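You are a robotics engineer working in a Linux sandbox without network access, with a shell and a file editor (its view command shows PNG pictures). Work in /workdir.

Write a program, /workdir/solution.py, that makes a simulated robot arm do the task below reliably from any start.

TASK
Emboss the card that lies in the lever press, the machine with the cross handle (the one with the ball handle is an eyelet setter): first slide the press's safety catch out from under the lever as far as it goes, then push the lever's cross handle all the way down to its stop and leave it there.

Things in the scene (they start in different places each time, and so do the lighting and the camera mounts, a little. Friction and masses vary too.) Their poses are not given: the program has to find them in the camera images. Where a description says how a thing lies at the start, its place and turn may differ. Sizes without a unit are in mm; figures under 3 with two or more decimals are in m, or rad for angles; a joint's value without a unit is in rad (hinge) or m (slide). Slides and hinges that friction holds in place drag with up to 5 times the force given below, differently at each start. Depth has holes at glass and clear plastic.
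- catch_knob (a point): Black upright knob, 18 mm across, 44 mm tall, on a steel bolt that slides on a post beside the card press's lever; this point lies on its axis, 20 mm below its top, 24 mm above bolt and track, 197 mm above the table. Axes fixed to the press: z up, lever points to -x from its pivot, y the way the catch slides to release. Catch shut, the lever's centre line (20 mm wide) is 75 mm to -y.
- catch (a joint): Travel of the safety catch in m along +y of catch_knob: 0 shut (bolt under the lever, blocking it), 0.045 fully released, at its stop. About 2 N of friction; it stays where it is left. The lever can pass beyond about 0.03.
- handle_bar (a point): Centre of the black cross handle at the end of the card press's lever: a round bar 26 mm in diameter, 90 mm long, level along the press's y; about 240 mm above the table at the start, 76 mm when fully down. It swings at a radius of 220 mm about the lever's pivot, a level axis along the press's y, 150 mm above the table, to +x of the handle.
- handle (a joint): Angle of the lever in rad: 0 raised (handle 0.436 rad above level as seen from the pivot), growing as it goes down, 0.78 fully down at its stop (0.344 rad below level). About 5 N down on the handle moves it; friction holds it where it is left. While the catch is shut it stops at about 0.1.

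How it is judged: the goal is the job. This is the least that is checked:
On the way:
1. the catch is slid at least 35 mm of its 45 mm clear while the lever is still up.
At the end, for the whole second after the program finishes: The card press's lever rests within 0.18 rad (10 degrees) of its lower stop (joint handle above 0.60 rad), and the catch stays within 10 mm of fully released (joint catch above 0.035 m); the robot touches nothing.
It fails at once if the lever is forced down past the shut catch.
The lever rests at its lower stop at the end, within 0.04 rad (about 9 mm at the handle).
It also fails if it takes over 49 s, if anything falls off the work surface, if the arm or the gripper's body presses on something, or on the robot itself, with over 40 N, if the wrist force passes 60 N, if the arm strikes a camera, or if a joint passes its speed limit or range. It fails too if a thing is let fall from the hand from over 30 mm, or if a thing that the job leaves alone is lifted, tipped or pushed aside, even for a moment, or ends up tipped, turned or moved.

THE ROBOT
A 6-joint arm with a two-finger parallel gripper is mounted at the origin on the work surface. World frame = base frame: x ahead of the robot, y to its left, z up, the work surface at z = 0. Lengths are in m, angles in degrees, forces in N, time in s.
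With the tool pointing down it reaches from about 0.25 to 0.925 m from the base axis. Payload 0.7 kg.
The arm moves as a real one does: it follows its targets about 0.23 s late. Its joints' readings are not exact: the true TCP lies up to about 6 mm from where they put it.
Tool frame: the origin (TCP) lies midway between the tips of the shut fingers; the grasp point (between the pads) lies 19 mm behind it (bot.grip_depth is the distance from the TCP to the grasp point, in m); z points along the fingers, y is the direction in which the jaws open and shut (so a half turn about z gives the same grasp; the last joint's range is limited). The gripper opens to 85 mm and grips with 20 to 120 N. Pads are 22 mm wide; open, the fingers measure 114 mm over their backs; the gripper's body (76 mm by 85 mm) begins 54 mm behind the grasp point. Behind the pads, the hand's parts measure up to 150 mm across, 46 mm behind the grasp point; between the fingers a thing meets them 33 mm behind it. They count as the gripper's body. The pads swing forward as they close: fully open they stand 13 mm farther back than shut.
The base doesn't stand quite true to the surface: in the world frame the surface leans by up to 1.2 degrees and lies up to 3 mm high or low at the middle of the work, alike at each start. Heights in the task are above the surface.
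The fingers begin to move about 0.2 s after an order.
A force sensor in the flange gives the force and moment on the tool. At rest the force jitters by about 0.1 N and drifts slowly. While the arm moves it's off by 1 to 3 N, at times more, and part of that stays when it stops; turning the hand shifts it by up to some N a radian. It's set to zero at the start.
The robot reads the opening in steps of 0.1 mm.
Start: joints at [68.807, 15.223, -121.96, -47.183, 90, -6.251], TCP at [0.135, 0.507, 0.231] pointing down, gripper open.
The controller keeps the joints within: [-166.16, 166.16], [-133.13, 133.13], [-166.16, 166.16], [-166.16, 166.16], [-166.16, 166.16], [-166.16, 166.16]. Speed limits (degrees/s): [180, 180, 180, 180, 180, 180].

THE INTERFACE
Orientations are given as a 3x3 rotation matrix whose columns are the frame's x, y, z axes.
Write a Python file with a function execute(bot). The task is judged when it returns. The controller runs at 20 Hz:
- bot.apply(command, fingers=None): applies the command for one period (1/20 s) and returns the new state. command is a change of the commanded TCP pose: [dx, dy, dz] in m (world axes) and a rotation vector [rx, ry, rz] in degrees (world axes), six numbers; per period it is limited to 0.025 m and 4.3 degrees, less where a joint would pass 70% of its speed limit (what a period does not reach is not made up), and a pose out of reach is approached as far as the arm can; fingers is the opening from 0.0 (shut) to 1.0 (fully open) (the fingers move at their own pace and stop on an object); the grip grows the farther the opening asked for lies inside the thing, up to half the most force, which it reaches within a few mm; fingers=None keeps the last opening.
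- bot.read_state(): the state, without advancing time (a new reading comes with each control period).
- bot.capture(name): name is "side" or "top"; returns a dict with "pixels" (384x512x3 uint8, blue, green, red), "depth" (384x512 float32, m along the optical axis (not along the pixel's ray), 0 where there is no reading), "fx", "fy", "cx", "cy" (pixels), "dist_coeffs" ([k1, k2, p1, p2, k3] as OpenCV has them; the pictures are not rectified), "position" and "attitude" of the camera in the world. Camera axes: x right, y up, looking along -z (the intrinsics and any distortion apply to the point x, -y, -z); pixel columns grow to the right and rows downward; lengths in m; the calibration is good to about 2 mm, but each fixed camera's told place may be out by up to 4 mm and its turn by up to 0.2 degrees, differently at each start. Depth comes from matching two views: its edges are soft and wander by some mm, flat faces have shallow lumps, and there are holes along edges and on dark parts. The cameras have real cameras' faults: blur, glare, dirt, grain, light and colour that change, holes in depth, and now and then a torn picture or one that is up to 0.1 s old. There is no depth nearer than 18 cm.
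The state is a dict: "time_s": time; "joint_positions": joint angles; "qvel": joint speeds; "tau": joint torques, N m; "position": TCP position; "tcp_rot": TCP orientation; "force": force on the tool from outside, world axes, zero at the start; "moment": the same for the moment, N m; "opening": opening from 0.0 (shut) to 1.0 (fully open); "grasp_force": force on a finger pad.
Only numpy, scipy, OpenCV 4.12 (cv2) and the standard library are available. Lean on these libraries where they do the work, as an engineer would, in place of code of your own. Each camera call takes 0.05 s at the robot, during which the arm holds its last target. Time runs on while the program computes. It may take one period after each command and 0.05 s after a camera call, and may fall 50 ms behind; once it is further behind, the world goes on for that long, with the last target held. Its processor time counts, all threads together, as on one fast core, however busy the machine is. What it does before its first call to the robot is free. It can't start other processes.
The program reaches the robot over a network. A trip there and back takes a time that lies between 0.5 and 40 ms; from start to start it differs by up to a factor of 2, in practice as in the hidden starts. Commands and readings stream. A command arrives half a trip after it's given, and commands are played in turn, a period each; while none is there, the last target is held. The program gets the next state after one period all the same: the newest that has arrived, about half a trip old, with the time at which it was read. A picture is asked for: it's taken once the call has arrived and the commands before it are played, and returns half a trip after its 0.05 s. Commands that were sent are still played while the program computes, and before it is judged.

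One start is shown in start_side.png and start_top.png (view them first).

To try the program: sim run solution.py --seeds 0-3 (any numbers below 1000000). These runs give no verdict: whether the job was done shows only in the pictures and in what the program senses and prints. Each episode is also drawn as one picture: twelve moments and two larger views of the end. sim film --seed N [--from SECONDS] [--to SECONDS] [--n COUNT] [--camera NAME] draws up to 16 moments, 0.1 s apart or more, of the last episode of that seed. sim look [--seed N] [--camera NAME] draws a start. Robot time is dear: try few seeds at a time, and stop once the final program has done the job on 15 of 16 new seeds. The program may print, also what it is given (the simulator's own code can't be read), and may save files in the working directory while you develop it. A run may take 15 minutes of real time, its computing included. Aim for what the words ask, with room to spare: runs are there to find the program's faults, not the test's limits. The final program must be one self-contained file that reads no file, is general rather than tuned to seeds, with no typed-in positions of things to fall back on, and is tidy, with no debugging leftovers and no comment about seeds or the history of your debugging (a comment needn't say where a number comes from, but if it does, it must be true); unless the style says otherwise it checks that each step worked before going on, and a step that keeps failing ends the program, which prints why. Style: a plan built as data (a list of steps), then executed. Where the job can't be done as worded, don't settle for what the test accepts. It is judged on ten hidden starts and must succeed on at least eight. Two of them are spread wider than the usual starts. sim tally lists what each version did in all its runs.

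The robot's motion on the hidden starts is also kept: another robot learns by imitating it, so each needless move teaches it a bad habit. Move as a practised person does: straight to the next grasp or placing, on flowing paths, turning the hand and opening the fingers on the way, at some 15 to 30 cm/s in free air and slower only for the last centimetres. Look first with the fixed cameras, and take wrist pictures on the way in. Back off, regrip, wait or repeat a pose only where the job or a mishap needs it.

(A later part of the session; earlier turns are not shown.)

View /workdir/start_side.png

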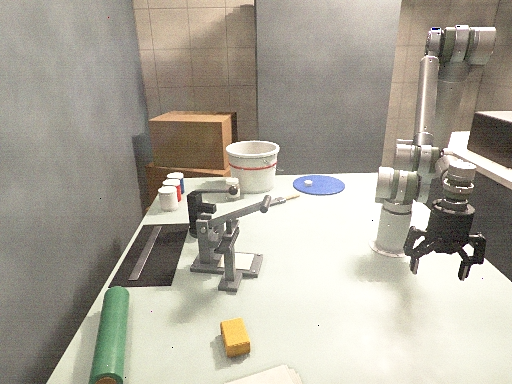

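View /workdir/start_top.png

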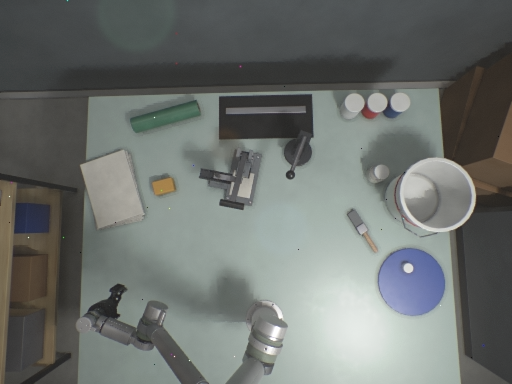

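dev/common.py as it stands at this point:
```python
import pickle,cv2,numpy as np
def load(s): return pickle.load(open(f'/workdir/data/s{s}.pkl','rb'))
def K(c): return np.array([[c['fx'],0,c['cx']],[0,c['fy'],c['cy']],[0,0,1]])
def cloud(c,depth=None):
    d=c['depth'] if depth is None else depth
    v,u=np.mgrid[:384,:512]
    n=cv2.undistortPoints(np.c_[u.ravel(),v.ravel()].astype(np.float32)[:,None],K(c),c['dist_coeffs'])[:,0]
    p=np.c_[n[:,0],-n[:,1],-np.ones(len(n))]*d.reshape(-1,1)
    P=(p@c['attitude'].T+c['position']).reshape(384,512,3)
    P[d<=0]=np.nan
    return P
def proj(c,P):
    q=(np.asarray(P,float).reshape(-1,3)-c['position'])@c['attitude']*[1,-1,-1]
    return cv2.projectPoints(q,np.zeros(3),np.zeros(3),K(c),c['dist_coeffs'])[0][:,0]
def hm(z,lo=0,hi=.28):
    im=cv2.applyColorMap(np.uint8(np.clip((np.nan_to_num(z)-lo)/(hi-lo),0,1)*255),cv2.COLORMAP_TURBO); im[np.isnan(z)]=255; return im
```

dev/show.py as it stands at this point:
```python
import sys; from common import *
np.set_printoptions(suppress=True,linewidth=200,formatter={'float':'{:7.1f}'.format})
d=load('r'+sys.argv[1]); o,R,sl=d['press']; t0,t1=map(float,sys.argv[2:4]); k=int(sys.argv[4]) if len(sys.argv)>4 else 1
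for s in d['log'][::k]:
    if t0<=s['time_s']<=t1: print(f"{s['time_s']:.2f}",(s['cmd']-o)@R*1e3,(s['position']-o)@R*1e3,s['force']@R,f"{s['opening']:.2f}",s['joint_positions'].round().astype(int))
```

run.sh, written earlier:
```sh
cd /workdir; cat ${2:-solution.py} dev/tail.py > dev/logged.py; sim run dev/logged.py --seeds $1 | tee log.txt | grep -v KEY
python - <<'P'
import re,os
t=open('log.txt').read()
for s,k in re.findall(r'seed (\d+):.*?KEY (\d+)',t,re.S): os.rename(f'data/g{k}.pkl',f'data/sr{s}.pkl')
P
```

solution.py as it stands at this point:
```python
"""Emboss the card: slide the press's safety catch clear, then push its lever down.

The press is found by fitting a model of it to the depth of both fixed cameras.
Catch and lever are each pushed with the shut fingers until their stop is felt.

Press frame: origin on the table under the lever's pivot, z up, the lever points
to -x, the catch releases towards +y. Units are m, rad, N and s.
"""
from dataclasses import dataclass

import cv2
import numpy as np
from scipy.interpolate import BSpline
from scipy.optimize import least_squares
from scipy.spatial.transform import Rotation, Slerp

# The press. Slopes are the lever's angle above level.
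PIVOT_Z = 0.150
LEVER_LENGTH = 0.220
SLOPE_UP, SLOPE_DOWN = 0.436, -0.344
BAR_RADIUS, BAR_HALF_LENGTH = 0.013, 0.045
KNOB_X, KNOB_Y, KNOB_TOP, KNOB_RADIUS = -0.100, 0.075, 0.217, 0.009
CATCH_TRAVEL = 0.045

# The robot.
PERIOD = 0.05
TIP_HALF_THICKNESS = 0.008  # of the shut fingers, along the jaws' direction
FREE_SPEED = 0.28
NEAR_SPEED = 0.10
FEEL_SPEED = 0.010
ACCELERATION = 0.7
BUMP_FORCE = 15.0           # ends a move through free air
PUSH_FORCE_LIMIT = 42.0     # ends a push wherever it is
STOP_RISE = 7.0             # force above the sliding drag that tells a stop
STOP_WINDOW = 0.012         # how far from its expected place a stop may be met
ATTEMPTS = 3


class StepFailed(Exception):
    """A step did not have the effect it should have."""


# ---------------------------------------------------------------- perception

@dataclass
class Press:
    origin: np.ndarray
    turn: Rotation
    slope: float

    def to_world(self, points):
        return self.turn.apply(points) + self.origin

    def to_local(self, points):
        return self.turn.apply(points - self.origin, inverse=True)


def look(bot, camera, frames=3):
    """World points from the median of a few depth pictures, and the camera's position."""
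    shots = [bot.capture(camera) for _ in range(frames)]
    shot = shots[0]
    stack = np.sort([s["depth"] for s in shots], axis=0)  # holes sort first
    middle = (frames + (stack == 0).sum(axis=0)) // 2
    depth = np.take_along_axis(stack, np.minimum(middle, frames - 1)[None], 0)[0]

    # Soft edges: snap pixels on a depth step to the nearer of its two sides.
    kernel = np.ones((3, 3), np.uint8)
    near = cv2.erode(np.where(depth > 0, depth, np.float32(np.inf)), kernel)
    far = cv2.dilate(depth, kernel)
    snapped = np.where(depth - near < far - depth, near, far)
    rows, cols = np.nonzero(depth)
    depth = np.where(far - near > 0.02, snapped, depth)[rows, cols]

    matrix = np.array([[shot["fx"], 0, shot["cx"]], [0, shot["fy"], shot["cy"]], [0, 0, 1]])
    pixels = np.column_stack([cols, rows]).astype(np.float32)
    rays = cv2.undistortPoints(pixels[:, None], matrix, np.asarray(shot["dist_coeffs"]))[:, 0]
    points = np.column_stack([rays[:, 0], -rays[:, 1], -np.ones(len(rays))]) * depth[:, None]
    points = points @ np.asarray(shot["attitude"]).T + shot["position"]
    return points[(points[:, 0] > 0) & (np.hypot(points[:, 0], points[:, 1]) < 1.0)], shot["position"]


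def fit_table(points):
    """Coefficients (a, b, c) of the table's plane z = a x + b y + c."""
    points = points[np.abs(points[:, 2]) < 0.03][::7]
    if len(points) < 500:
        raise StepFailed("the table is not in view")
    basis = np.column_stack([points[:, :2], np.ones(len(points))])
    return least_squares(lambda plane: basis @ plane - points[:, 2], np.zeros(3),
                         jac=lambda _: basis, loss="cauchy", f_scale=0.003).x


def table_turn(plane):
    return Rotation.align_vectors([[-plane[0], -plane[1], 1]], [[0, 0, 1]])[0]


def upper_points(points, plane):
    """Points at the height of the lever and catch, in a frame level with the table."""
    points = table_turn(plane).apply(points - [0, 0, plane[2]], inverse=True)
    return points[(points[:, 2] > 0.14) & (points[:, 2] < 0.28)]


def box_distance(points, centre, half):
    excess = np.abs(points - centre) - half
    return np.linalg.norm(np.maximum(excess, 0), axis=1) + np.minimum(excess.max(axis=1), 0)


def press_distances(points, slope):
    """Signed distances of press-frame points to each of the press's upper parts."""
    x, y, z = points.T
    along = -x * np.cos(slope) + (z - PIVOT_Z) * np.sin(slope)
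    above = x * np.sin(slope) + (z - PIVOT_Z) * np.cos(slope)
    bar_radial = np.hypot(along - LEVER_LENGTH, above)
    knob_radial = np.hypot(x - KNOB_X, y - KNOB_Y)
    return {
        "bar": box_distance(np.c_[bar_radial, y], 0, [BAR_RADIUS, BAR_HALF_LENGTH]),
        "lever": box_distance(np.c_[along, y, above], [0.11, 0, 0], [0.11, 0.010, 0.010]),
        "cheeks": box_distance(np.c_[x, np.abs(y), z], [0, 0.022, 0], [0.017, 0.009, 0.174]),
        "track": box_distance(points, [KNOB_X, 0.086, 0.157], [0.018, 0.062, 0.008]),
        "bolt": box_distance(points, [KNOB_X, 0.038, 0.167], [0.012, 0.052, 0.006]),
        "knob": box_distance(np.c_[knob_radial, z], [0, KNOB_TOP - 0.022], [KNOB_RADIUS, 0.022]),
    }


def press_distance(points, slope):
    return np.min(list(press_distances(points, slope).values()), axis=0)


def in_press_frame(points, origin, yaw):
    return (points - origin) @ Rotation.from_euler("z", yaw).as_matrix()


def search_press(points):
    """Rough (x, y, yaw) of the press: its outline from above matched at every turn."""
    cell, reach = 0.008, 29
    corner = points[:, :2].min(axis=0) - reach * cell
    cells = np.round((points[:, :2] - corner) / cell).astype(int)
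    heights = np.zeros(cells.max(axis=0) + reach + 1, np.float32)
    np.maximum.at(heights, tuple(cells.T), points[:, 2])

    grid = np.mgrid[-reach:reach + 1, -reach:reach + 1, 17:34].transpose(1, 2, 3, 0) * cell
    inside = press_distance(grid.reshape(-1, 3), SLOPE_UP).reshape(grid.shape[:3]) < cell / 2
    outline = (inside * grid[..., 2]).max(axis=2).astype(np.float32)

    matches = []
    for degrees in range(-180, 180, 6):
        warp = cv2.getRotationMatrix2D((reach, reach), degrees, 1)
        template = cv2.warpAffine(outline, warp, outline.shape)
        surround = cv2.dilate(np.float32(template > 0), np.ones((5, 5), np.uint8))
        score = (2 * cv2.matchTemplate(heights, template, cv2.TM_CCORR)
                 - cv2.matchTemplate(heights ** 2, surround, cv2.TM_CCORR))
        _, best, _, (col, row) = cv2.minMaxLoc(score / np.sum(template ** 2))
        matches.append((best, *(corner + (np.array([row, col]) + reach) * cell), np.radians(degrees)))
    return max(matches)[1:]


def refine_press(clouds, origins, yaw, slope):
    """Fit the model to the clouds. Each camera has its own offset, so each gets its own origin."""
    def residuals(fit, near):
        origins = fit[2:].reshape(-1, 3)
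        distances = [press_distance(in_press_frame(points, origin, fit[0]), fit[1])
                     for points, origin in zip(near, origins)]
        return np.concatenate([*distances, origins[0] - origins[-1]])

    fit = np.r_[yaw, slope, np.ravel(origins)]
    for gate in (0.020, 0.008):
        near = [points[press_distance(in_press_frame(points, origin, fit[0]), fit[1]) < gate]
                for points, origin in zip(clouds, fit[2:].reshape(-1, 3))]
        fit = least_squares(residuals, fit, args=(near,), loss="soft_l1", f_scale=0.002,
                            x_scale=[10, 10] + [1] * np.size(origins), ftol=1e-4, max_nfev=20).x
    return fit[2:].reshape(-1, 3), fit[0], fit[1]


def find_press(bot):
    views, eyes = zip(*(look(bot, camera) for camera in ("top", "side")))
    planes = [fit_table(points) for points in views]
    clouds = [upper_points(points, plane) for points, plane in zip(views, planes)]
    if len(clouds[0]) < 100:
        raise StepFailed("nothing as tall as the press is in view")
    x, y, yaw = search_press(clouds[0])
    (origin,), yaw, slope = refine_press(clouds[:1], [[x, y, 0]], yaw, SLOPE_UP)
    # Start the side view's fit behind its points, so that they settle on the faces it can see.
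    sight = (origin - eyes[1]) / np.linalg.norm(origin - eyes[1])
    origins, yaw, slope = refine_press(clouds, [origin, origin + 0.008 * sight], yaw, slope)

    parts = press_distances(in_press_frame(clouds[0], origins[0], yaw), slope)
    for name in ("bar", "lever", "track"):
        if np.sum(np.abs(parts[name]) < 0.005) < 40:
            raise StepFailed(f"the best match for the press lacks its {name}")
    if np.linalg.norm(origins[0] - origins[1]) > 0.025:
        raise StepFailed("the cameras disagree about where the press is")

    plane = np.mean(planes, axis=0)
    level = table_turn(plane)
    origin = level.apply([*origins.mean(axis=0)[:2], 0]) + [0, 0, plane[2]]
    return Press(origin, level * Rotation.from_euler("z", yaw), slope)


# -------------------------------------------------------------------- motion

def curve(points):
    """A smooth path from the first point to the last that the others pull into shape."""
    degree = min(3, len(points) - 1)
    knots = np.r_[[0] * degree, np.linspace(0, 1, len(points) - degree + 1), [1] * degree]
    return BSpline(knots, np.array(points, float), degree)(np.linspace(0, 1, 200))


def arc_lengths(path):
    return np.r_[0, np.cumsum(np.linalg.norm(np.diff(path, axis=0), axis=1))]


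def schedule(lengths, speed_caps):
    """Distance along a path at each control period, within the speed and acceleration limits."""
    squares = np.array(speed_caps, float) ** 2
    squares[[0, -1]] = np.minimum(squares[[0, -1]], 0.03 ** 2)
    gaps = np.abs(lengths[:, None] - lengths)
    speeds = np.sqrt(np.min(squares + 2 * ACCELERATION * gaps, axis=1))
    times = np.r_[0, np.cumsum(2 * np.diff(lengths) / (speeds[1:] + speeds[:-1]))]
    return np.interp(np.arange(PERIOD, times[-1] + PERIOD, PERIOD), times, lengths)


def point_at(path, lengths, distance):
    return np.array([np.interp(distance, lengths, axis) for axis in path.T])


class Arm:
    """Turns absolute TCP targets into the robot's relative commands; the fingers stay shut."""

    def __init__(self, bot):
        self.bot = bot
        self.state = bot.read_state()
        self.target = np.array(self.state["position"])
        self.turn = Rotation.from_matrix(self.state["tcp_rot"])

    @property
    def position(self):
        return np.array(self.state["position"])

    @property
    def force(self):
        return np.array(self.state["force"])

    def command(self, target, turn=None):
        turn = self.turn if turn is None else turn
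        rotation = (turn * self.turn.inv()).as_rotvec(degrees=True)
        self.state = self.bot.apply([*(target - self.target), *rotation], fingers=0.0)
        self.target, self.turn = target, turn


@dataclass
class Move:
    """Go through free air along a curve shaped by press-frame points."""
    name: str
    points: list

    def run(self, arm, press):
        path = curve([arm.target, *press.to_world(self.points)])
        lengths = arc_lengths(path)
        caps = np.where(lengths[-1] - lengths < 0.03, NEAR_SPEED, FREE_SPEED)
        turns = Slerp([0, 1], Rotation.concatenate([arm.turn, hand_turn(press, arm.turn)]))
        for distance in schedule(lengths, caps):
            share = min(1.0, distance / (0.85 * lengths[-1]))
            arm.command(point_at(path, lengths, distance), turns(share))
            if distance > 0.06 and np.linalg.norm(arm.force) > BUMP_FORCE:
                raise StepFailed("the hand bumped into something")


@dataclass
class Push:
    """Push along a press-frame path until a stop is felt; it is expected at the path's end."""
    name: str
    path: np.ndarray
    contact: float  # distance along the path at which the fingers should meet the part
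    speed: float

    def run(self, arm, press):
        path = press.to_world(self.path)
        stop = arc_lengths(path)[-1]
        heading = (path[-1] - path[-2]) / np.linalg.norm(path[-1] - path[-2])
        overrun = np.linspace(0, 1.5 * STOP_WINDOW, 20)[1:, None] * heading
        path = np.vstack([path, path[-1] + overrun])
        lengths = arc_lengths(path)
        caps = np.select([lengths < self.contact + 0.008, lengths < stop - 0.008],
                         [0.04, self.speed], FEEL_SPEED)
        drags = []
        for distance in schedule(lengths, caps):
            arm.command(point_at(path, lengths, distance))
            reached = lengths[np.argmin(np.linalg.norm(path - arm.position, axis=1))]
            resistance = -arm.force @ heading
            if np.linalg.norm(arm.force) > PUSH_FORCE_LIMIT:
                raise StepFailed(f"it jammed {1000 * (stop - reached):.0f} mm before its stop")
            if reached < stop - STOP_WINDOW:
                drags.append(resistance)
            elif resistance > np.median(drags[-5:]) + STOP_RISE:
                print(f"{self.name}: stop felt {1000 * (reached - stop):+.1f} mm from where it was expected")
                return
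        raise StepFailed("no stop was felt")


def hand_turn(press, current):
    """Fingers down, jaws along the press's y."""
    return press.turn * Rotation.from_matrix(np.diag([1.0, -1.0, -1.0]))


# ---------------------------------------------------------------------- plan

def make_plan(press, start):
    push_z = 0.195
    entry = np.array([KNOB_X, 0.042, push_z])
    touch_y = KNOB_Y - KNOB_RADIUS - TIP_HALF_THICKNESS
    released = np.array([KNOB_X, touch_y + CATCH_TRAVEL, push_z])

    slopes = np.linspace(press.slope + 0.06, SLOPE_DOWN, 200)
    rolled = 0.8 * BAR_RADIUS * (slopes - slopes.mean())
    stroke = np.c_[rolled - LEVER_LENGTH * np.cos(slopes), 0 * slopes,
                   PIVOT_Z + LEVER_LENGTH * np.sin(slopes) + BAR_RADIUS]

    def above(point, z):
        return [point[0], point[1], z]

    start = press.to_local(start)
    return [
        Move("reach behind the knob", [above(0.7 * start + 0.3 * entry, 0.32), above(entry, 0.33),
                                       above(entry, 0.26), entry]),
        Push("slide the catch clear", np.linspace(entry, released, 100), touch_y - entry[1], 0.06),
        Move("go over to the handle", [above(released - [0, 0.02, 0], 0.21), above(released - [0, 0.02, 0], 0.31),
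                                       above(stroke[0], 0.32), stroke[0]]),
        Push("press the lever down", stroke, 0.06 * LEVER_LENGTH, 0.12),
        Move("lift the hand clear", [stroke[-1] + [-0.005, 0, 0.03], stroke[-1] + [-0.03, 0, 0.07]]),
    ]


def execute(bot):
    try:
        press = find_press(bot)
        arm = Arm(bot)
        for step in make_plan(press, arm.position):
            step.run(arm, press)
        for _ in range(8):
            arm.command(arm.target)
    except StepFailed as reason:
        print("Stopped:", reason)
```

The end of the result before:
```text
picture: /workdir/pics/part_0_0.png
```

```bash
cd /workdir; python - <<'E'
s=open('solution.py').read()
a=s.index('# The robot.'); b=s.index('class StepFailed')
s=s[:a]+'''# The robot.
PERIOD = 0.05
TIP_HALF_THICKNESS = 0.006  # of the shut fingers, along the jaws' direction
FREE_SPEED = 0.28
NEAR_SPEED = 0.10
TOUCH_SPEED = 0.04
ACCELERATION = 0.7
BUMP_FORCE = 12.0           # sudden change of force that ends a move through free air
JAM_FORCE = 45.0            # ends a push wherever it is
STOP_RISE = 6.0             # force above the sliding drag that tells a stop
STOP_WINDOW = 0.012         # how far from its expected place a stop may be met
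YIELD_RATE = 0.0004         # sideways give while pushing, m/s per N
YIELD_LIMIT = 0.004
ATTEMPTS = 3


'''+s[b:]
a=s.index('class Arm:')
s=s[:a]+'''class Arm:
    """Turns absolute TCP targets into the robot's relative commands; the fingers stay shut."""

    def __init__(self, bot):
        self.bot = bot
        self.state = bot.read_state()
        self.target = self.position
        self.turn = Rotation.from_matrix(self.state["tcp_rot"])

    @property
    def position(self):
        return np.array(self.state["position"])

    @property
    def force(self):
        return np.array(self.state["force"])

    def command(self, target, turn=None):
        turn = self.turn if turn is None else turn
        rotation = (turn * self.turn.inv()).as_rotvec(degrees=True)
        self.state = self.bot.apply([*(target - self.target), *rotation], fingers=0.0)
        self.target, self.turn = target, turn

    def settle(self):
        """Hold the target until the arm has caught up with it."""
        for _ in range(20):
            if np.linalg.norm(self.position - self.target) < 0.005:
                return
            self.command(self.target)
        raise StepFailed("the arm does not reach its target")


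@dataclass
class Move:
    """Go through free air along a curve shaped by press-frame points, turning the hand on the way."""
    name: str
    points: list

    def run(self, arm, press):
        path = curve([arm.target, *press.to_world(self.points)])
        lengths = arc_lengths(path)
        caps = np.where(lengths[-1] - lengths < 0.03, NEAR_SPEED, FREE_SPEED)
        turns = Slerp([0, 1], Rotation.concatenate([arm.turn, press.turn * FINGERS_DOWN]))
        forces = []
        for distance in schedule(lengths, caps):
            share = min(1.0, distance / (0.85 * lengths[-1]))
            arm.command(point_at(path, lengths, distance), turns(share))
            if forces or np.linalg.norm(arm.position - path[0]) > 0.02:  # clear of the last part pushed
                forces.append(arm.force)
                if np.linalg.norm(arm.force - np.median(forces[-10:], axis=0)) > BUMP_FORCE:
                    raise StepFailed("the hand bumped into something")


@dataclass
class Push:
    """Push a part along a press-frame path until its stop is felt, which is due at the path's end."""
    name: str
    path: np.ndarray
    touch: float       # distance along the path at which the fingers are due to meet the part
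    speed: float
    feel_speed: float  # near the stop

    def run(self, arm, press):
        path = press.to_world(self.path)
        stop = arc_lengths(path)[-1]
        heading = (path[-1] - path[-2]) / np.linalg.norm(path[-1] - path[-2])
        path = np.vstack([path, path[-1] + np.linspace(0, 1.5 * STOP_WINDOW, 20)[1:, None] * heading])
        lengths = arc_lengths(path)
        caps = np.interp(lengths - stop, [-0.025, -0.010, -0.004], [self.speed, 0.02, self.feel_speed])
        caps[lengths < self.touch + 0.006] = TOUCH_SPEED
        sideways = press.turn.apply([1, 0, 0])

        give, forces = 0.0, []
        for distance in schedule(lengths, caps):
            arm.command(point_at(path, lengths, distance) + give * sideways)
            forces.append(arm.force)
            load = arm.force - np.median(forces[:6], axis=0)  # the first readings are from free air
            give = np.clip(give + YIELD_RATE * PERIOD * (load @ sideways), -YIELD_LIMIT, YIELD_LIMIT)
            rise = (np.median(forces[-15:], axis=0) - arm.force) @ heading
            beyond = lengths[np.argmin(np.linalg.norm(path - arm.position, axis=1))] - stop
            if beyond > -STOP_WINDOW and rise > STOP_RISE:
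                print(f"{self.name}: stop felt {1000 * beyond:+.0f} mm from where it was due")
                return
            if np.linalg.norm(load) > JAM_FORCE:
                raise StepFailed(f"jammed {-1000 * beyond:.0f} mm short of the stop")
        raise StepFailed("no stop was felt")


# ---------------------------------------------------------------------- plan

def make_plan(press, start):
    push_z = 0.195
    entry = np.array([KNOB_X, 0.043, push_z])
    touch_y = KNOB_Y - KNOB_RADIUS - TIP_HALF_THICKNESS
    released = np.array([KNOB_X, touch_y + CATCH_TRAVEL, push_z])

    slopes = np.linspace(press.slope + 0.06, SLOPE_DOWN, 200)
    rolled = BAR_RADIUS * (slopes - slopes.mean())
    stroke = np.c_[rolled - LEVER_LENGTH * np.cos(slopes), 0 * slopes,
                   PIVOT_Z + LEVER_LENGTH * np.sin(slopes) + BAR_RADIUS]

    def above(point, z):
        return [point[0], point[1], z]

    start = press.to_local(start)
    backed_off = released - [0, 0.02, 0]
    return [
        Move("reach behind the knob", [above(0.7 * start + 0.3 * entry, 0.31), above(entry, 0.32),
                                       above(entry, 0.26), entry]),
        Push("slide the catch clear", np.linspace(entry, released, 100), touch_y - entry[1], 0.08, 0.012),
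        Move("go over to the handle", [backed_off, above(backed_off, 0.29),
                                       above(stroke[0], 0.31), stroke[0]]),
        Push("press the lever down", stroke, 0.06 * LEVER_LENGTH, 0.12, 0.007),
        Move("lift the hand clear", [stroke[-1] + [-0.010, 0, 0.03], stroke[-1] + [-0.02, 0, 0.06]]),
    ]


def execute(bot):
    try:
        press = find_press(bot)
        arm = Arm(bot)
        for step in make_plan(press, arm.position):
            step.run(arm, press)
        arm.settle()
    except StepFailed as reason:
        print("Stopped:", reason)
'''
s=s.replace("ATTEMPTS = 3\n","ATTEMPTS = 3\nFINGERS_DOWN = Rotation.from_euler(\"x\", np.pi)  # in the press frame; jaws along its y\n")
open('solution.py','w').write(s)
E
cat > dev/plot.py <<'E'
import sys; from common import *
rows=[]
for sd in sys.argv[1:]:
    d=load('r'+sd); o,R,sl=d['press']; L=d['log']; t=np.array([s['time_s'] for s in L]); F=np.array([s['force'] for s in L])@R
    P=(np.array([s['position'] for s in L])-o)@R; i0=np.argmax(P[:,2]*0+((P[:,2]<.225)&(P[:,0]>-.13))); F=F-np.median(F[i0-2:i0+3],0)
    im=np.full((260,900,3),255,np.uint8)
    for f in range(-20,50,10): cv2.line(im,(0,180-f*4),(900,180-f*4),(200,200,200)); cv2.putText(im,str(f),(0,180-f*4),0,.35,(0,0,0))
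    for k in range(15): cv2.line(im,(k*65,0),(k*65,260),(225,225,225))
    for k,c in enumerate([(0,0,255),(0,160,0),(255,0,0)]): cv2.polylines(im,[np.int32(np.c_[t*65,180-F[:,k]*4])],0,c,1,16)
    cv2.putText(im,sd,(30,20),0,.6,(0,0,0),2); rows.append(im)
if len(rows)%2: rows.append(rows[0]*0)
cv2.imwrite('../pics/f.png',np.vstack([np.hstack(rows[i:i+2]) for i in range(0,len(rows),2)]))
E
bash dev/run.sh 1-6; cd dev; python plot.py 1 2 3 4 5 6
```

View /workdir/pics/f.png

```text
seed 1: ran (13.86 s, 0.23 s of it while the program computed)
  peaks (forces smoothed over 0.04 s; joint_speed as a share of its limit): {'wrist_N': 37.08, 'joint_speed': 0.25}
  printed:
    slide the catch clear: stop felt -10 mm from where it was due
    press the lever down: stop felt +5 mm from where it was due
seed 2: ran (12.7 s, 0.21 s of it while the program computed)
  peaks (forces smoothed over 0.04 s; joint_speed as a share of its limit): {'wrist_N': 25.31, 'joint_speed': 0.18}
  printed:
    slide the catch clear: stop felt -11 mm from where it was due
    press the lever down: stop felt +2 mm from where it was due
seed 3: ran (14.52 s, 0.17 s of it while the program computed)
  peaks (forces smoothed over 0.04 s; joint_speed as a share of its limit): {'wrist_N': 24.2, 'joint_speed': 0.25}
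  printed:
    slide the catch clear: stop felt -7 mm from where it was due
    press the lever down: stop felt +7 mm from where it was due
seed 4: ran (11.51 s, 0.2 s of it while the program computed)
  peaks (forces smoothed over 0.04 s; joint_speed as a share of its limit): {'wrist_N': 27.28, 'joint_speed': 0.19}
  printed:
    slide the catch clear: stop felt -7 mm from where it was due
    press the lever down: stop felt -3 mm from where it was due
seed 5: ran (13.7 s, 0.19 s of it while the program computed)
  peaks (forces smoothed over 0.04 s; joint_speed as a share of its limit): {'wrist_N': 26.21, 'joint_speed': 0.24}
  printed:
    slide the catch clear: stop felt -6 mm from where it was due
    press the lever down: stop felt +3 mm from where it was due
seed 6: ran (6.47 s, 0.23 s of it while the program computed)
  peaks (forces smoothed over 0.04 s; joint_speed as a share of its limit): {'wrist_N': 54.05, 'joint_speed': 0.17}
  printed:
    Stopped: jammed 18 mm short of the stop
seed 1 drawn, picture: /workdir/pics/film_21_1.png
seed 2 drawn, picture: /workdir/pics/film_21_2.png
seed 3 drawn, picture: /workdir/pics/film_21_3.png
seed 4 drawn, picture: /workdir/pics/film_21_4.png
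seed 5 drawn, picture: /workdir/pics/film_21_5.png
seed 6 drawn, picture: /workdir/pics/film_21_6.png
6 run
```

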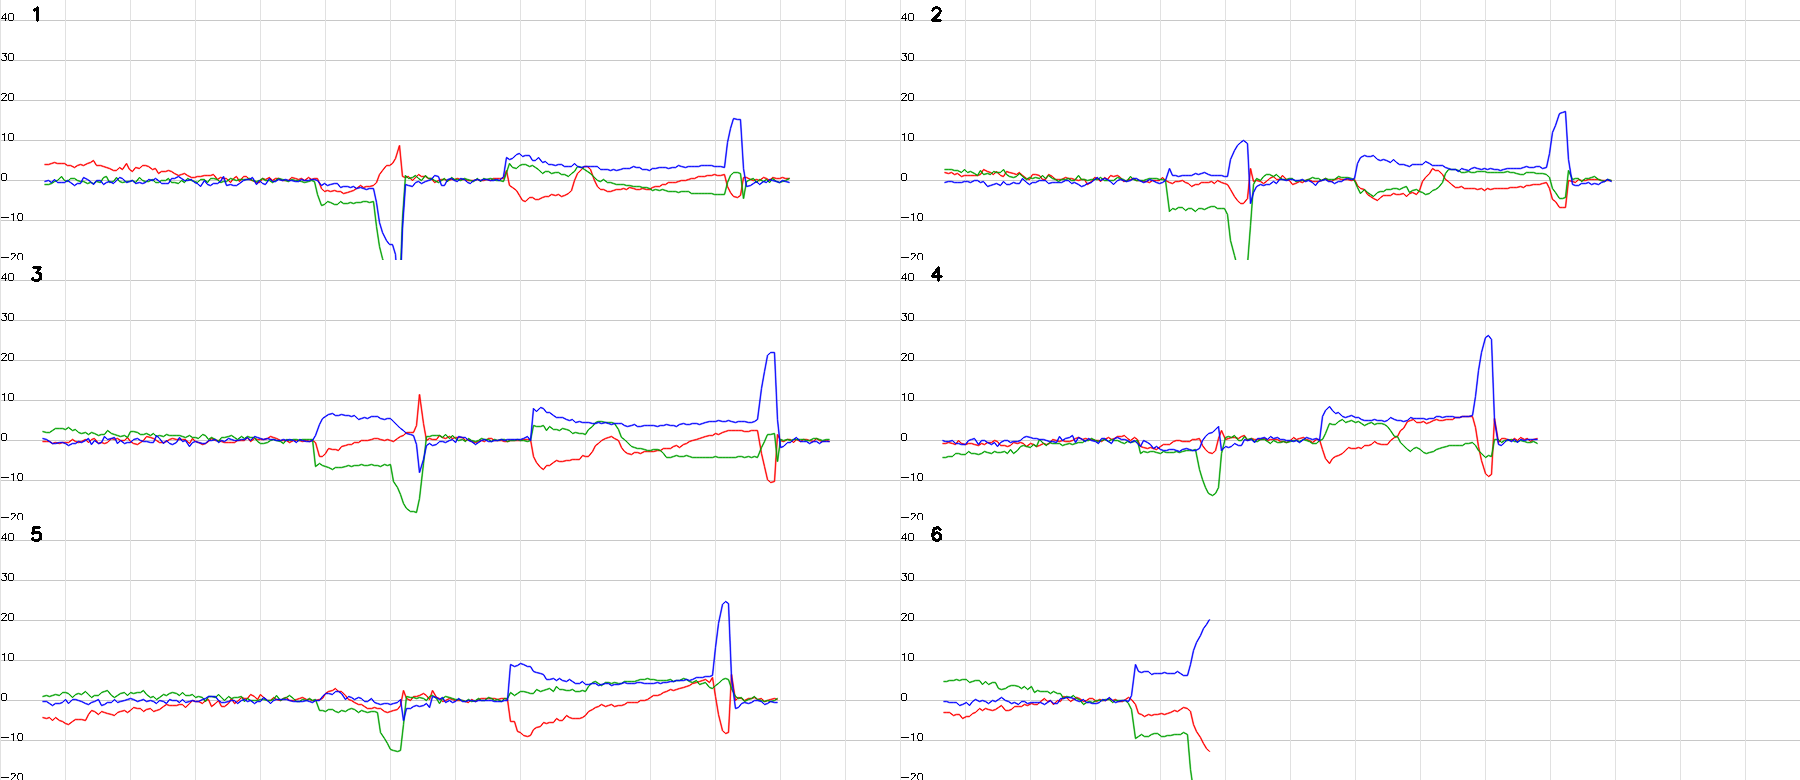

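```bash
cd /workdir; cat > dev/hand.py <<'E'
import numpy as np,pickle
def execute(bot):
    for i in range(24): bot.apply([0.012,0.004,0.004,0,0,0.6],fingers=0)
    for i in range(12): st=bot.apply([0]*6)
    pickle.dump(dict(state=st,side=[bot.capture('side') for _ in range(5)]),open('data/shand.pkl','wb'))
E
sim run dev/hand.py --seeds 5 | head -2; cd dev; python - <<'E'
from common import *
d=load('hand'); c=d['side'][0]; st=d['state']; p=st['position']; R=st['tcp_rot']
u=proj(c,p)[0]; o=(u-[50,85]).astype(int)
im=np.mean([c['pixels'] for c in d['side']],0)[o[1]:o[1]+100,o[0]:o[0]+100]; im=cv2.resize(np.uint8((im/255)**.5*255),None,fx=10,fy=10,interpolation=cv2.INTER_CUBIC)
for y in np.arange(-.04,.041,.01):
  for z in np.arange(0,.101,.01):
    q=(proj(c,p+R[:,1]*y-R[:,2]*z)[0]-o+.5)*10-.5; cv2.circle(im,tuple(int(a) for a in q),2,(0,0,255),-1)
cv2.imwrite('../pics/hand.png',im)
E
python show.py 6 3.0 5; cat > touch.py <<'E'
import sys; from common import *
for sd in sys.argv[1:]:
    d=load('r'+sd); o,R,sl=d['press']; L=d['log']; F=np.array([s['force'] for s in L])@R; P=(np.array([s['position'] for s in L])-o)@R*1e3
    i0=np.argmax((P[:,2]<225)&(P[:,0]>-130)); G=F-np.median(F[i0-2:i0+3],0)
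    a=i0+np.argmax(-G[i0:,1]>1.6); b=a+np.argmax(P[a:a+70,1])
    out=f'{sd} knob touch {P[a-1:a+1,1].mean():.1f} z {P[a,2]:.0f} stop {P[b,1]:.1f} travel {P[b,1]-P[a-1:a+1,1].mean():.1f} drag {G[a+8].round(1)}'
    j=b+np.argmax((P[b:,0]<-175)&(P[b:,2]<275))
    if j>b:
        G=F-np.median(F[j-2:j+3],0); a=j+np.argmax(G[j:,2]>2); zt=P[a-1:a+1,2].mean()-163-220*np.sin(sl); zs=P[:,2].min()-88.8
        out+=f' | bar touch dz {zt:.1f} stop dz {zs:.1f} diff {zs-zt:.1f} drag {G[a+20].round(1)}'
    print(out)
E
python touch.py 0 1 2 3 4 5 6
```

View /workdir/pics/hand.png

```text
seed 5: ran (3.47 s)
  peaks (forces smoothed over 0.04 s; joint_speed as a share of its limit): {'wrist_N': 1.43, 'joint_speed': 0.26}
3.02 [ -100.0    43.0   208.5] [ -102.8    45.5   244.8] [    2.9    -4.7    -0.3] 0.00 [  19   23 -106  -39   90   28]
3.07 [ -100.0    43.0   203.5] [ -101.4    44.8   237.8] [    3.3    -4.7    -0.0] 0.00 [  18   24 -106  -40   90   28]
3.12 [ -100.0    43.0   198.9] [ -100.4    44.5   231.5] [    3.2    -4.6     0.6] 0.00 [  18   25 -107  -41   90   28]
3.17 [ -100.0    43.0   195.9] [  -99.6    44.3   225.8] [    3.2    -4.5     0.4] 0.00 [  18   25 -107  -42   90   28]
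3.22 [ -100.0    43.0   195.0] [  -99.2    44.2   220.4] [    3.6    -4.5     1.1] 0.00 [  18   26 -108  -43   90   28]
3.27 [ -100.0    44.9   195.0] [  -98.9    44.1   215.0] [    3.0    -5.3     0.5] 0.00 [  18   26 -108  -44   90   28]
3.32 [ -100.0    46.9   195.0] [  -99.1    43.9   209.6] [    3.3    -4.8    -0.1] 0.00 [  18   27 -108  -44   90   28]
3.37 [ -100.0    48.9   195.0] [  -99.3    43.7   205.2] [    2.7    -4.7     0.1] 0.00 [  18   27 -108  -45   90   28]
3.42 [ -100.0    50.9   195.0] [  -99.2    43.8   202.0] [    2.8    -4.7     0.2] 0.00 [  18   27 -109  -45   90   28]
3.47 [ -100.0    52.9   195.0] [  -98.8    44.0   199.9] [    3.4    -4.8     0.4] 0.00 [  18   28 -109  -45   90   28]
3.52 [ -100.0    54.9   195.0] [  -98.5    44.2   198.2] [    3.8    -5.6     0.0] 0.00 [  18   28 -109  -45   90   28]
3.57 [ -100.0    56.9   195.0] [  -98.9    44.8   196.5] [    3.3    -7.0     1.6] -0.00 [  18   28 -109  -45   90   28]
3.62 [ -100.0    58.9   195.0] [  -98.9    45.4   195.8] [    2.1   -14.2     9.4] -0.00 [  18   28 -109  -46   90   28]
3.67 [ -100.0    60.9   195.0] [  -98.8    47.2   195.9] [   -0.1   -13.7     7.6] -0.00 [  19   28 -108  -46   90   28]
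3.72 [ -100.0    62.9   195.0] [  -98.7    49.1   195.9] [   -0.3   -13.2     7.4] -0.00 [  19   28 -108  -46   90   29]
3.77 [ -100.1    64.9   195.0] [  -98.7    51.1   195.9] [   -0.9   -13.7     7.5] -0.00 [  19   28 -108  -46   90   29]
3.82 [ -100.2    67.3   195.0] [  -98.6    53.2   195.8] [   -0.5   -13.8     7.6] -0.00 [  19   28 -108  -45   90   29]
3.87 [ -100.3    71.1   195.0] [  -98.6    55.2   195.9] [   -0.7   -13.4     6.7] -0.00 [  19   29 -108  -45   90   29]
3.92 [ -100.3    75.1   195.0] [  -98.7    57.2   195.9] [   -0.5   -12.9     7.1] -0.00 [  19   29 -108  -45   90   29]
3.97 [ -100.4    79.1   195.0] [  -98.7    59.5   195.9] [   -0.3   -12.9     7.1] -0.00 [  20   29 -107  -45   90   29]
4.02 [ -100.5    82.9   195.0] [  -98.7    62.1   195.9] [   -0.2   -13.8     7.2] -0.00 [  20   29 -107  -45   90   30]
4.07 [ -100.5    86.0   195.0] [  -98.7    65.2   195.9] [   -0.3   -13.8     7.4] -0.00 [  20   29 -107  -45   90   30]
4.12 [ -100.6    88.5   195.0] [  -98.7    68.6   195.9] [   -0.3   -13.5     7.1] -0.00 [  20   29 -106  -45   90   30]
4.17 [ -100.7    90.6   195.0] [  -98.7    72.0   195.9] [   -0.1   -13.6     7.0] -0.00 [  21   29 -106  -45   90   30]
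4.22 [ -100.7    92.3   195.0] [  -98.7    75.4   195.9] [    0.5   -13.2     7.2] -0.00 [  21   30 -106  -44   90   31]
4.27 [ -100.8    93.7   195.0] [  -98.7    78.5   195.9] [    0.4   -13.2     7.7] -0.00 [  21   30 -105  -44   90   31]
4.32 [ -100.9    94.8   195.0] [  -98.7    81.2   195.9] [    0.7   -13.3     7.1] -0.00 [  21   30 -105  -44   90   31]
4.37 [ -100.9    95.8   195.0] [  -98.7    83.6   195.9] [    1.2   -12.9     6.6] -0.00 [  21   30 -105  -44   90   31]
4.42 [ -100.9    96.7   195.0] [  -98.8    85.7   195.9] [    1.0   -13.3     6.6] -0.00 [  22   30 -105  -44   90   31]
4.47 [ -101.0    97.6   195.0] [  -98.7    86.8   195.7] [    0.3   -21.9     9.4] -0.00 [  22   30 -105  -44   90   32]
4.52 [ -101.0    98.4   195.0] [  -98.5    87.0   195.5] [   -2.9   -27.3    12.8] -0.00 [  22   30 -104  -44   89   32]
4.57 [ -101.2    99.1   195.0] [  -98.5    87.2   195.4] [   -4.6   -30.8    14.9] -0.00 [  22   30 -104  -44   89   32]
4.62 [ -101.3    99.8   195.0] [  -98.4    87.3   195.4] [   -6.3   -34.4    16.6] -0.00 [  22   30 -104  -43   89   32]
4.67 [ -101.5   100.5   195.0] [  -98.4    87.4   195.3] [   -7.7   -37.7    18.2] -0.00 [  22   30 -104  -43   89   32]
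4.72 [ -101.7   101.1   195.0] [  -98.3    87.5   195.2] [   -8.9   -40.3    19.4] -0.00 [  22   30 -104  -43   89   32]
4.77 [ -101.9   101.7   195.0] [  -98.3    87.7   195.2] [   -9.7   -43.2    20.6] -0.00 [  22   30 -104  -43   89   32]
0 knob touch 55.9 z 195 stop 100.6 travel 44.7 drag [ 0.8 -3.6 -2.1] | bar touch dz -4.5 stop dz -3.2 diff 1.3 drag [-3.4 -0.9  4.1]
1 knob touch 53.4 z 193 stop 95.6 travel 42.1 drag [-3.4 -5.9 -1.5] | bar touch dz -3.4 stop dz -5.3 diff -1.9 drag [-2.5  1.7  3.7]
2 knob touch 51.7 z 195 stop 94.6 travel 42.9 drag [-1.1 -7.8  1.6] | bar touch dz -2.9 stop dz -2.6 diff 0.3 drag [ 0.  -3.3  4.1]
3 knob touch 52.2 z 196 stop 98.2 travel 46.0 drag [-1.7 -6.9  6.3] | bar touch dz -9.5 stop dz -7.4 diff 2.1 drag [-0.6  4.6  4.8]
4 knob touch 57.2 z 195 stop 98.5 travel 41.3 drag [-1.1 -3.  -2.5] | bar touch dz 1.1 stop dz 2.3 diff 1.1 drag [-0.7  3.9  5. ]
5 knob touch 57.2 z 196 stop 99.2 travel 42.0 drag [ 1.1 -2.8  0.2] | bar touch dz -2.8 stop dz -3.6 diff -0.7 drag [-4.3  2.3  4.3]
6 knob touch 44.5 z 197 stop 87.7 travel 43.1 drag [-3.5 -8.3  6.6]
```

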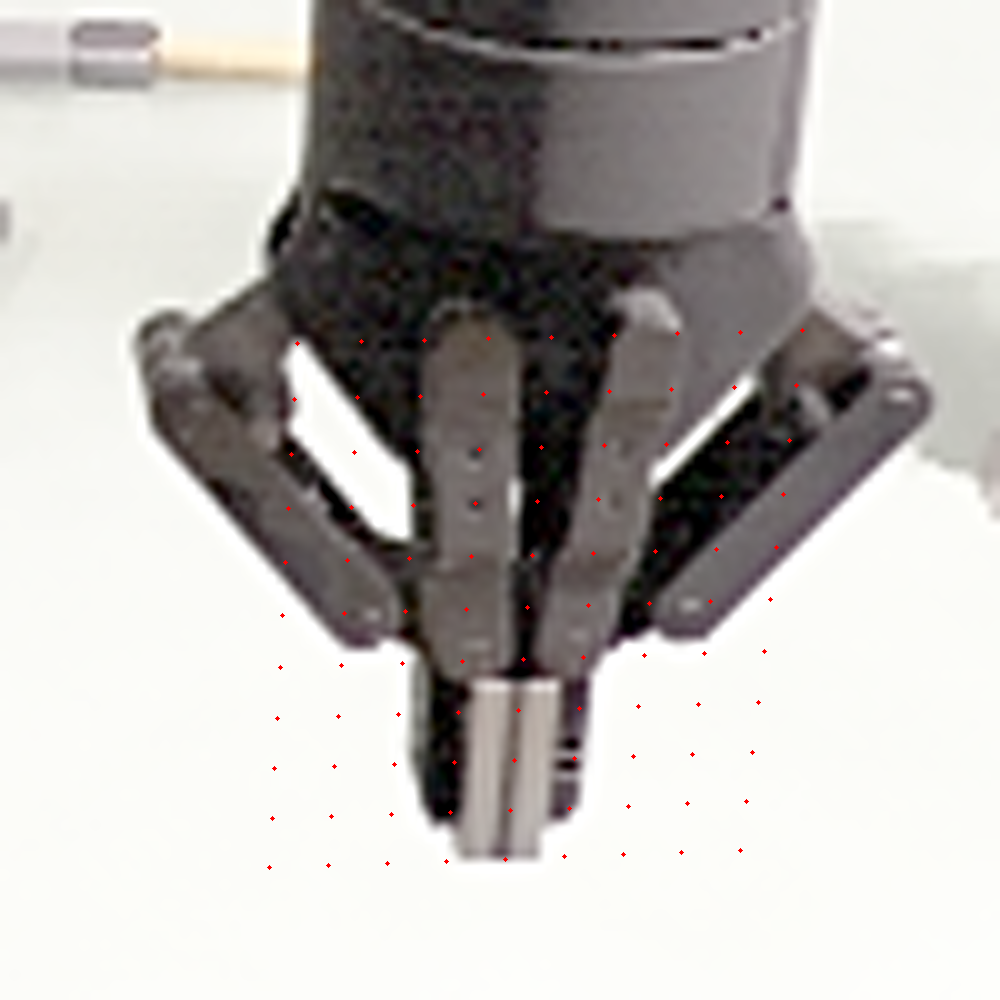

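```bash
cd /workdir; python - <<'E'
s=open('solution.py').read()
a=s.index('# The robot.'); b=s.index('class StepFailed')
s=s[:a]+'''# The robot.
PERIOD = 0.05
FINGER_THICKNESS = 0.0145
FINGERS_DOWN = Rotation.from_euler("x", np.pi)  # in the press frame, jaws along its y
FREE_SPEED = 0.28
NEAR_SPEED = 0.10
TOUCH_SPEED = 0.04
ACCELERATION = 0.7

# Feeling the way.
BUMP_FORCE = 12.0     # sudden change of force that ends a move through free air
TOUCH_FORCE = 1.3
STOP_RISE = 6.0       # force above the sliding drag that tells a stop
SIGHT_ERROR = 0.015   # how far a part may be from where it was seen
TOUCH_ERROR = 0.005   # how far a stop may be from where the first touch puts it
YIELD_RATE = 0.0004   # sideways give while pushing, m/s per N
YIELD_LIMIT = 0.003
RETRY_SHIFTS = (0.008, -0.008)  # sideways, for a push that failed
LOOK_ATTEMPTS = 3


'''+s[b:]
s=s.replace("from dataclasses import dataclass","from dataclasses import dataclass, replace")
s=s.replace('''def find_press(bot):
''','''def measure_press(bot):
''')
a=s.index('    plane = np.mean(planes'); b=s.index('# -------------------------------------------------------------------- motion')
s=s[:a]+'''    # Along the side camera's line of sight, the top camera is the better witness.
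    origin = origins.mean(axis=0) + 0.2 * ((origins[0] - origins[1]) @ sight) * sight
    plane = np.mean(planes, axis=0)
    level = table_turn(plane)
    return Press(level.apply([*origin[:2], 0]) + [0, 0, plane[2]],
                 level * Rotation.from_euler("z", yaw), slope)


def find_press(bot):
    for _ in range(LOOK_ATTEMPTS):
        try:
            return measure_press(bot)
        except StepFailed as reason:
            print(f"find the press: {reason}")
    raise StepFailed("the press was not found")


'''+s[b:]
a=s.index('@dataclass\nclass Move')
s=s[:a]+'''@dataclass
class Move:
    """Go through free air along a curve shaped by press-frame points, turning the hand on the way."""
    name: str
    points: list

    def run(self, arm, press):
        path = curve([arm.target, *press.to_world(self.points)])
        lengths = arc_lengths(path)
        caps = np.where(lengths[-1] - lengths < 0.03, NEAR_SPEED, FREE_SPEED)
        turns = Slerp([0, 1], Rotation.concatenate([arm.turn, press.turn * FINGERS_DOWN]))
        forces = []
        for distance in schedule(lengths, caps):
            share = min(1.0, distance / (0.85 * lengths[-1]))
            arm.command(point_at(path, lengths, distance), turns(share))
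            if forces or np.linalg.norm(arm.position - path[0]) > 0.02:  # off the last part pushed
                forces.append(arm.force)
                if np.linalg.norm(arm.force - np.median(forces[-10:], axis=0)) > BUMP_FORCE:
                    raise StepFailed(f"{self.name}: the hand bumped into something")


@dataclass
class Push:
    """Push a part along a press-frame path until its stop, due at the path's end, is felt."""
    name: str
    path: np.ndarray
    touch: float | None  # distance along the path at which the part is due to be met, if known
    speed: float
    feel_speed: float    # near the stop
    force_limit: float

    def run(self, arm, press):
        """Push; after a failure, go back the way the hand came and push a little to one side."""
        push = self
        for shift in (*RETRY_SHIFTS, None):
            try:
                return push.attempt(arm, press)
            except StepFailed as reason:
                print(f"{self.name}: {reason}")
            here = nearest_index(push.path, press.to_local(arm.position))
            way_back = push.path[np.linspace(max(here - 10, 0), 0, 6).astype(int)]
            if shift is None:
                Move("back away", list(way_back)).run(arm, press)
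                raise StepFailed(f"{self.name}: it failed every time")
            push = replace(self, path=self.path + [shift, 0, 0], touch=None)
            Move("go back to try again", [*way_back, push.path[0]]).run(arm, press)
            arm.settle()

    def attempt(self, arm, press):
        path = press.to_world(self.path)
        due = arc_lengths(path)[-1]
        heading = (path[-1] - path[-2]) / np.linalg.norm(path[-1] - path[-2])
        overrun = np.linspace(0, SIGHT_ERROR + TOUCH_ERROR, 40)[1:, None] * heading
        path = np.vstack([path, path[-1] + overrun])
        lengths = arc_lengths(path)
        sideways = press.turn.apply([1, 0, 0])

        earliest = due - SIGHT_ERROR  # the stop cannot come before this
        distance, speed, give = 0.0, TOUCH_SPEED, 0.0
        forces, reached, drags = [], [], []
        while distance < lengths[-1]:
            cap = np.interp(earliest - distance, [0, 0.005, 0.025], [self.feel_speed, 0.025, self.speed])
            speed = min(cap, speed + ACCELERATION * PERIOD if drags else TOUCH_SPEED)
            distance += speed * PERIOD
            arm.command(point_at(path, lengths, distance) + give * sideways)
            forces.append(arm.force)
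            reached.append(lengths[nearest_index(path, arm.position)])

            # The arm lags, so the first readings are from free air and give the sensor's zero.
            loads = forces[-2:] - np.median(forces[:6], axis=0)
            resistances = -loads @ heading
            give = np.clip(give + YIELD_RATE * PERIOD * loads[-1] @ sideways, -YIELD_LIMIT, YIELD_LIMIT)

            if drags or (len(forces) > 6 and resistances.min() > TOUCH_FORCE):
                if not drags and self.touch is not None and reached[-3] < self.touch + SIGHT_ERROR:
                    earliest = due + min(reached[-3] - self.touch, SIGHT_ERROR / 2) - TOUCH_ERROR
                drags.append(resistances[-1])
                risen = drags[-1] - np.median(drags[-15:]) > STOP_RISE
                if risen and reached[-1] > earliest - 0.003:
                    print(f"{self.name}: stop felt {1000 * (reached[-1] - due):+.0f} mm from where it was due")
                    return
            if np.linalg.norm(loads[-1]) > self.force_limit:
                raise StepFailed(f"jammed {1000 * (due - reached[-1]):.0f} mm short of the stop")
        raise StepFailed("no stop was felt")


# ---------------------------------------------------------------------- plan

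def above(point, z):
    return np.array([point[0], point[1], z])


def make_plan(press, hand):
    """The steps of the job, starting from the TCP's world position `hand`."""
    start = press.to_local(hand)
    travel_z = 0.305

    # The fingers go down midway between the lever and the knob, and push the knob's upper half.
    touch_y = KNOB_Y - KNOB_RADIUS - FINGER_THICKNESS
    entry = np.array([KNOB_X, 0.039, KNOB_TOP - 0.025])
    slide = np.linspace(entry, [KNOB_X, touch_y + CATCH_TRAVEL, entry[2]], 120)
    backed_off = slide[-1] - [0, 0.02, 0]

    # The fingertips follow the top of the bar, which rolls under them as the lever turns.
    lead = 0.06
    slopes = np.linspace(press.slope + lead, SLOPE_DOWN, 360)
    rolled = BAR_RADIUS * (slopes - slopes.mean())
    stroke = np.c_[rolled - LEVER_LENGTH * np.cos(slopes), np.zeros_like(slopes),
                   PIVOT_Z + LEVER_LENGTH * np.sin(slopes) + BAR_RADIUS]

    return [
        Move("reach behind the knob",
             [above(0.7 * start + 0.3 * entry, travel_z), above(entry, travel_z + 0.015),
              above(entry, 0.26), entry]),
        Push("slide the catch clear", slide, touch=touch_y - entry[1],
             speed=0.08, feel_speed=0.012, force_limit=25.0),
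        Move("go over to the handle",
             [backed_off, above(backed_off, travel_z - 0.015), above(stroke[0], travel_z), stroke[0]]),
        Push("press the lever down", stroke, touch=lead * LEVER_LENGTH,
             speed=0.13, feel_speed=0.006, force_limit=45.0),
        Move("lift the hand clear", [stroke[-1] + [-0.005, 0, 0.03], stroke[-1] + [-0.02, 0, 0.06]]),
    ]


def execute(bot):
    arm = Arm(bot)
    try:
        press = find_press(bot)
        for step in make_plan(press, arm.position):
            step.run(arm, press)
        arm.settle()
        print("Done: the catch is clear and the lever is down.")
    except StepFailed as reason:
        print(f"Stopped: {reason}")
        arm.halt()
'''
s=s.replace('''        raise StepFailed("the arm does not reach its target")
''','''        raise StepFailed("the arm does not reach its target")

    def halt(self):
        """Draw the target back to where the arm is, so that it does not go on pressing."""
        for target in np.linspace(self.target, self.position, 4)[1:]:
            self.command(target)
''')
s=s.replace('''class Arm:''','''def nearest_index(path, point):
    return np.argmin(np.linalg.norm(path - point, axis=1))


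class Arm:''')
open('solution.py','w').write(s)
E
bash dev/run.sh 6-11; cd dev; python plot.py 6 7 8 9 10 11; python touch.py 6 7 8 9 10 11
```

View /workdir/pics/f.png

```text
seed 6: ran (12.89 s, 0.24 s of it while the program computed)
  peaks (forces smoothed over 0.04 s; joint_speed as a share of its limit): {'wrist_N': 20.57, 'joint_speed': 0.19}
  printed:
    slide the catch clear: stop felt -7 mm from where it was due
    press the lever down: stop felt +4 mm from where it was due
    Done: the catch is clear and the lever is down.
seed 7: ran (14.02 s, 0.22 s of it while the program computed)
  peaks (forces smoothed over 0.04 s; joint_speed as a share of its limit): {'wrist_N': 23.62, 'joint_speed': 0.22}
  printed:
    slide the catch clear: stop felt +4 mm from where it was due
    press the lever down: stop felt +2 mm from where it was due
    Done: the catch is clear and the lever is down.
seed 8: ran (12.62 s, 0.21 s of it while the program computed)
  peaks (forces smoothed over 0.04 s; joint_speed as a share of its limit): {'wrist_N': 20.7, 'joint_speed': 0.19}
  printed:
    slide the catch clear: stop felt +5 mm from where it was due
    press the lever down: stop felt +6 mm from where it was due
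    Done: the catch is clear and the lever is down.
seed 9: ran (13.27 s, 0.19 s of it while the program computed)
  peaks (forces smoothed over 0.04 s; joint_speed as a share of its limit): {'wrist_N': 24.16, 'joint_speed': 0.2}
  printed:
    slide the catch clear: stop felt -1 mm from where it was due
    press the lever down: stop felt +2 mm from where it was due
    Done: the catch is clear and the lever is down.
seed 10: ran (13.35 s, 0.24 s of it while the program computed)
  peaks (forces smoothed over 0.04 s; joint_speed as a share of its limit): {'wrist_N': 25.57, 'joint_speed': 0.2}
  printed:
    slide the catch clear: stop felt -1 mm from where it was due
    press the lever down: stop felt +6 mm from where it was due
    Done: the catch is clear and the lever is down.
seed 11: ran (12.62 s, 0.39 s of it while the program computed)
  peaks (forces smoothed over 0.04 s; joint_speed as a share of its limit): {'wrist_N': 17.85, 'joint_speed': 0.19}
  printed:
    slide the catch clear: stop felt +0 mm from where it was due
    press the lever down: stop felt +1 mm from where it was due
    Done: the catch is clear and the lever is down.
seed 6 drawn, picture: /workdir/pics/film_28_6.png
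seed 7 drawn, picture: /workdir/pics/film_28_7.png
seed 8 drawn, picture: /workdir/pics/film_28_8.png
seed 9 drawn, picture: /workdir/pics/film_28_9.png
seed 10 drawn, picture: /workdir/pics/film_28_10.png
seed 11 drawn, picture: /workdir/pics/film_28_11.png
6 run
6 knob touch 47.8 z 191 stop 89.4 travel 41.6 drag [-3.1 -8.7  0.9] | bar touch dz -4.5 stop dz -4.2 diff 0.2 drag [-3.5 -2.5  4.5]
7 knob touch 55.6 z 192 stop 100.0 travel 44.5 drag [-1.1 -7.6  0.9] | bar touch dz -2.6 stop dz -2.4 diff 0.3 drag [-3.8  2.3  4.9]
8 knob touch 62.2 z 192 stop 101.8 travel 39.6 drag [-0.8 -5.1  0.3] | bar touch dz -6.3 stop dz -6.1 diff 0.2 drag [-4.3  2.2  5.2]
9 knob touch 50.9 z 193 stop 95.2 travel 44.3 drag [ 4.3 -8.9  2.9] | bar touch dz -2.9 stop dz -2.0 diff 0.9 drag [-3.8  1.9  3.8]
10 knob touch 50.6 z 192 stop 95.3 travel 44.7 drag [-2.5 -9.7  2.2] | bar touch dz -6.3 stop dz -6.1 diff 0.2 drag [-4.1 -0.6  2.9]
11 knob touch 58.2 z 193 stop 97.0 travel 38.8 drag [ 1.4 -2.6  0.3] | bar touch dz -0.8 stop dz -0.8 diff -0.0 drag [-3.3 -2.2  4.8]
```

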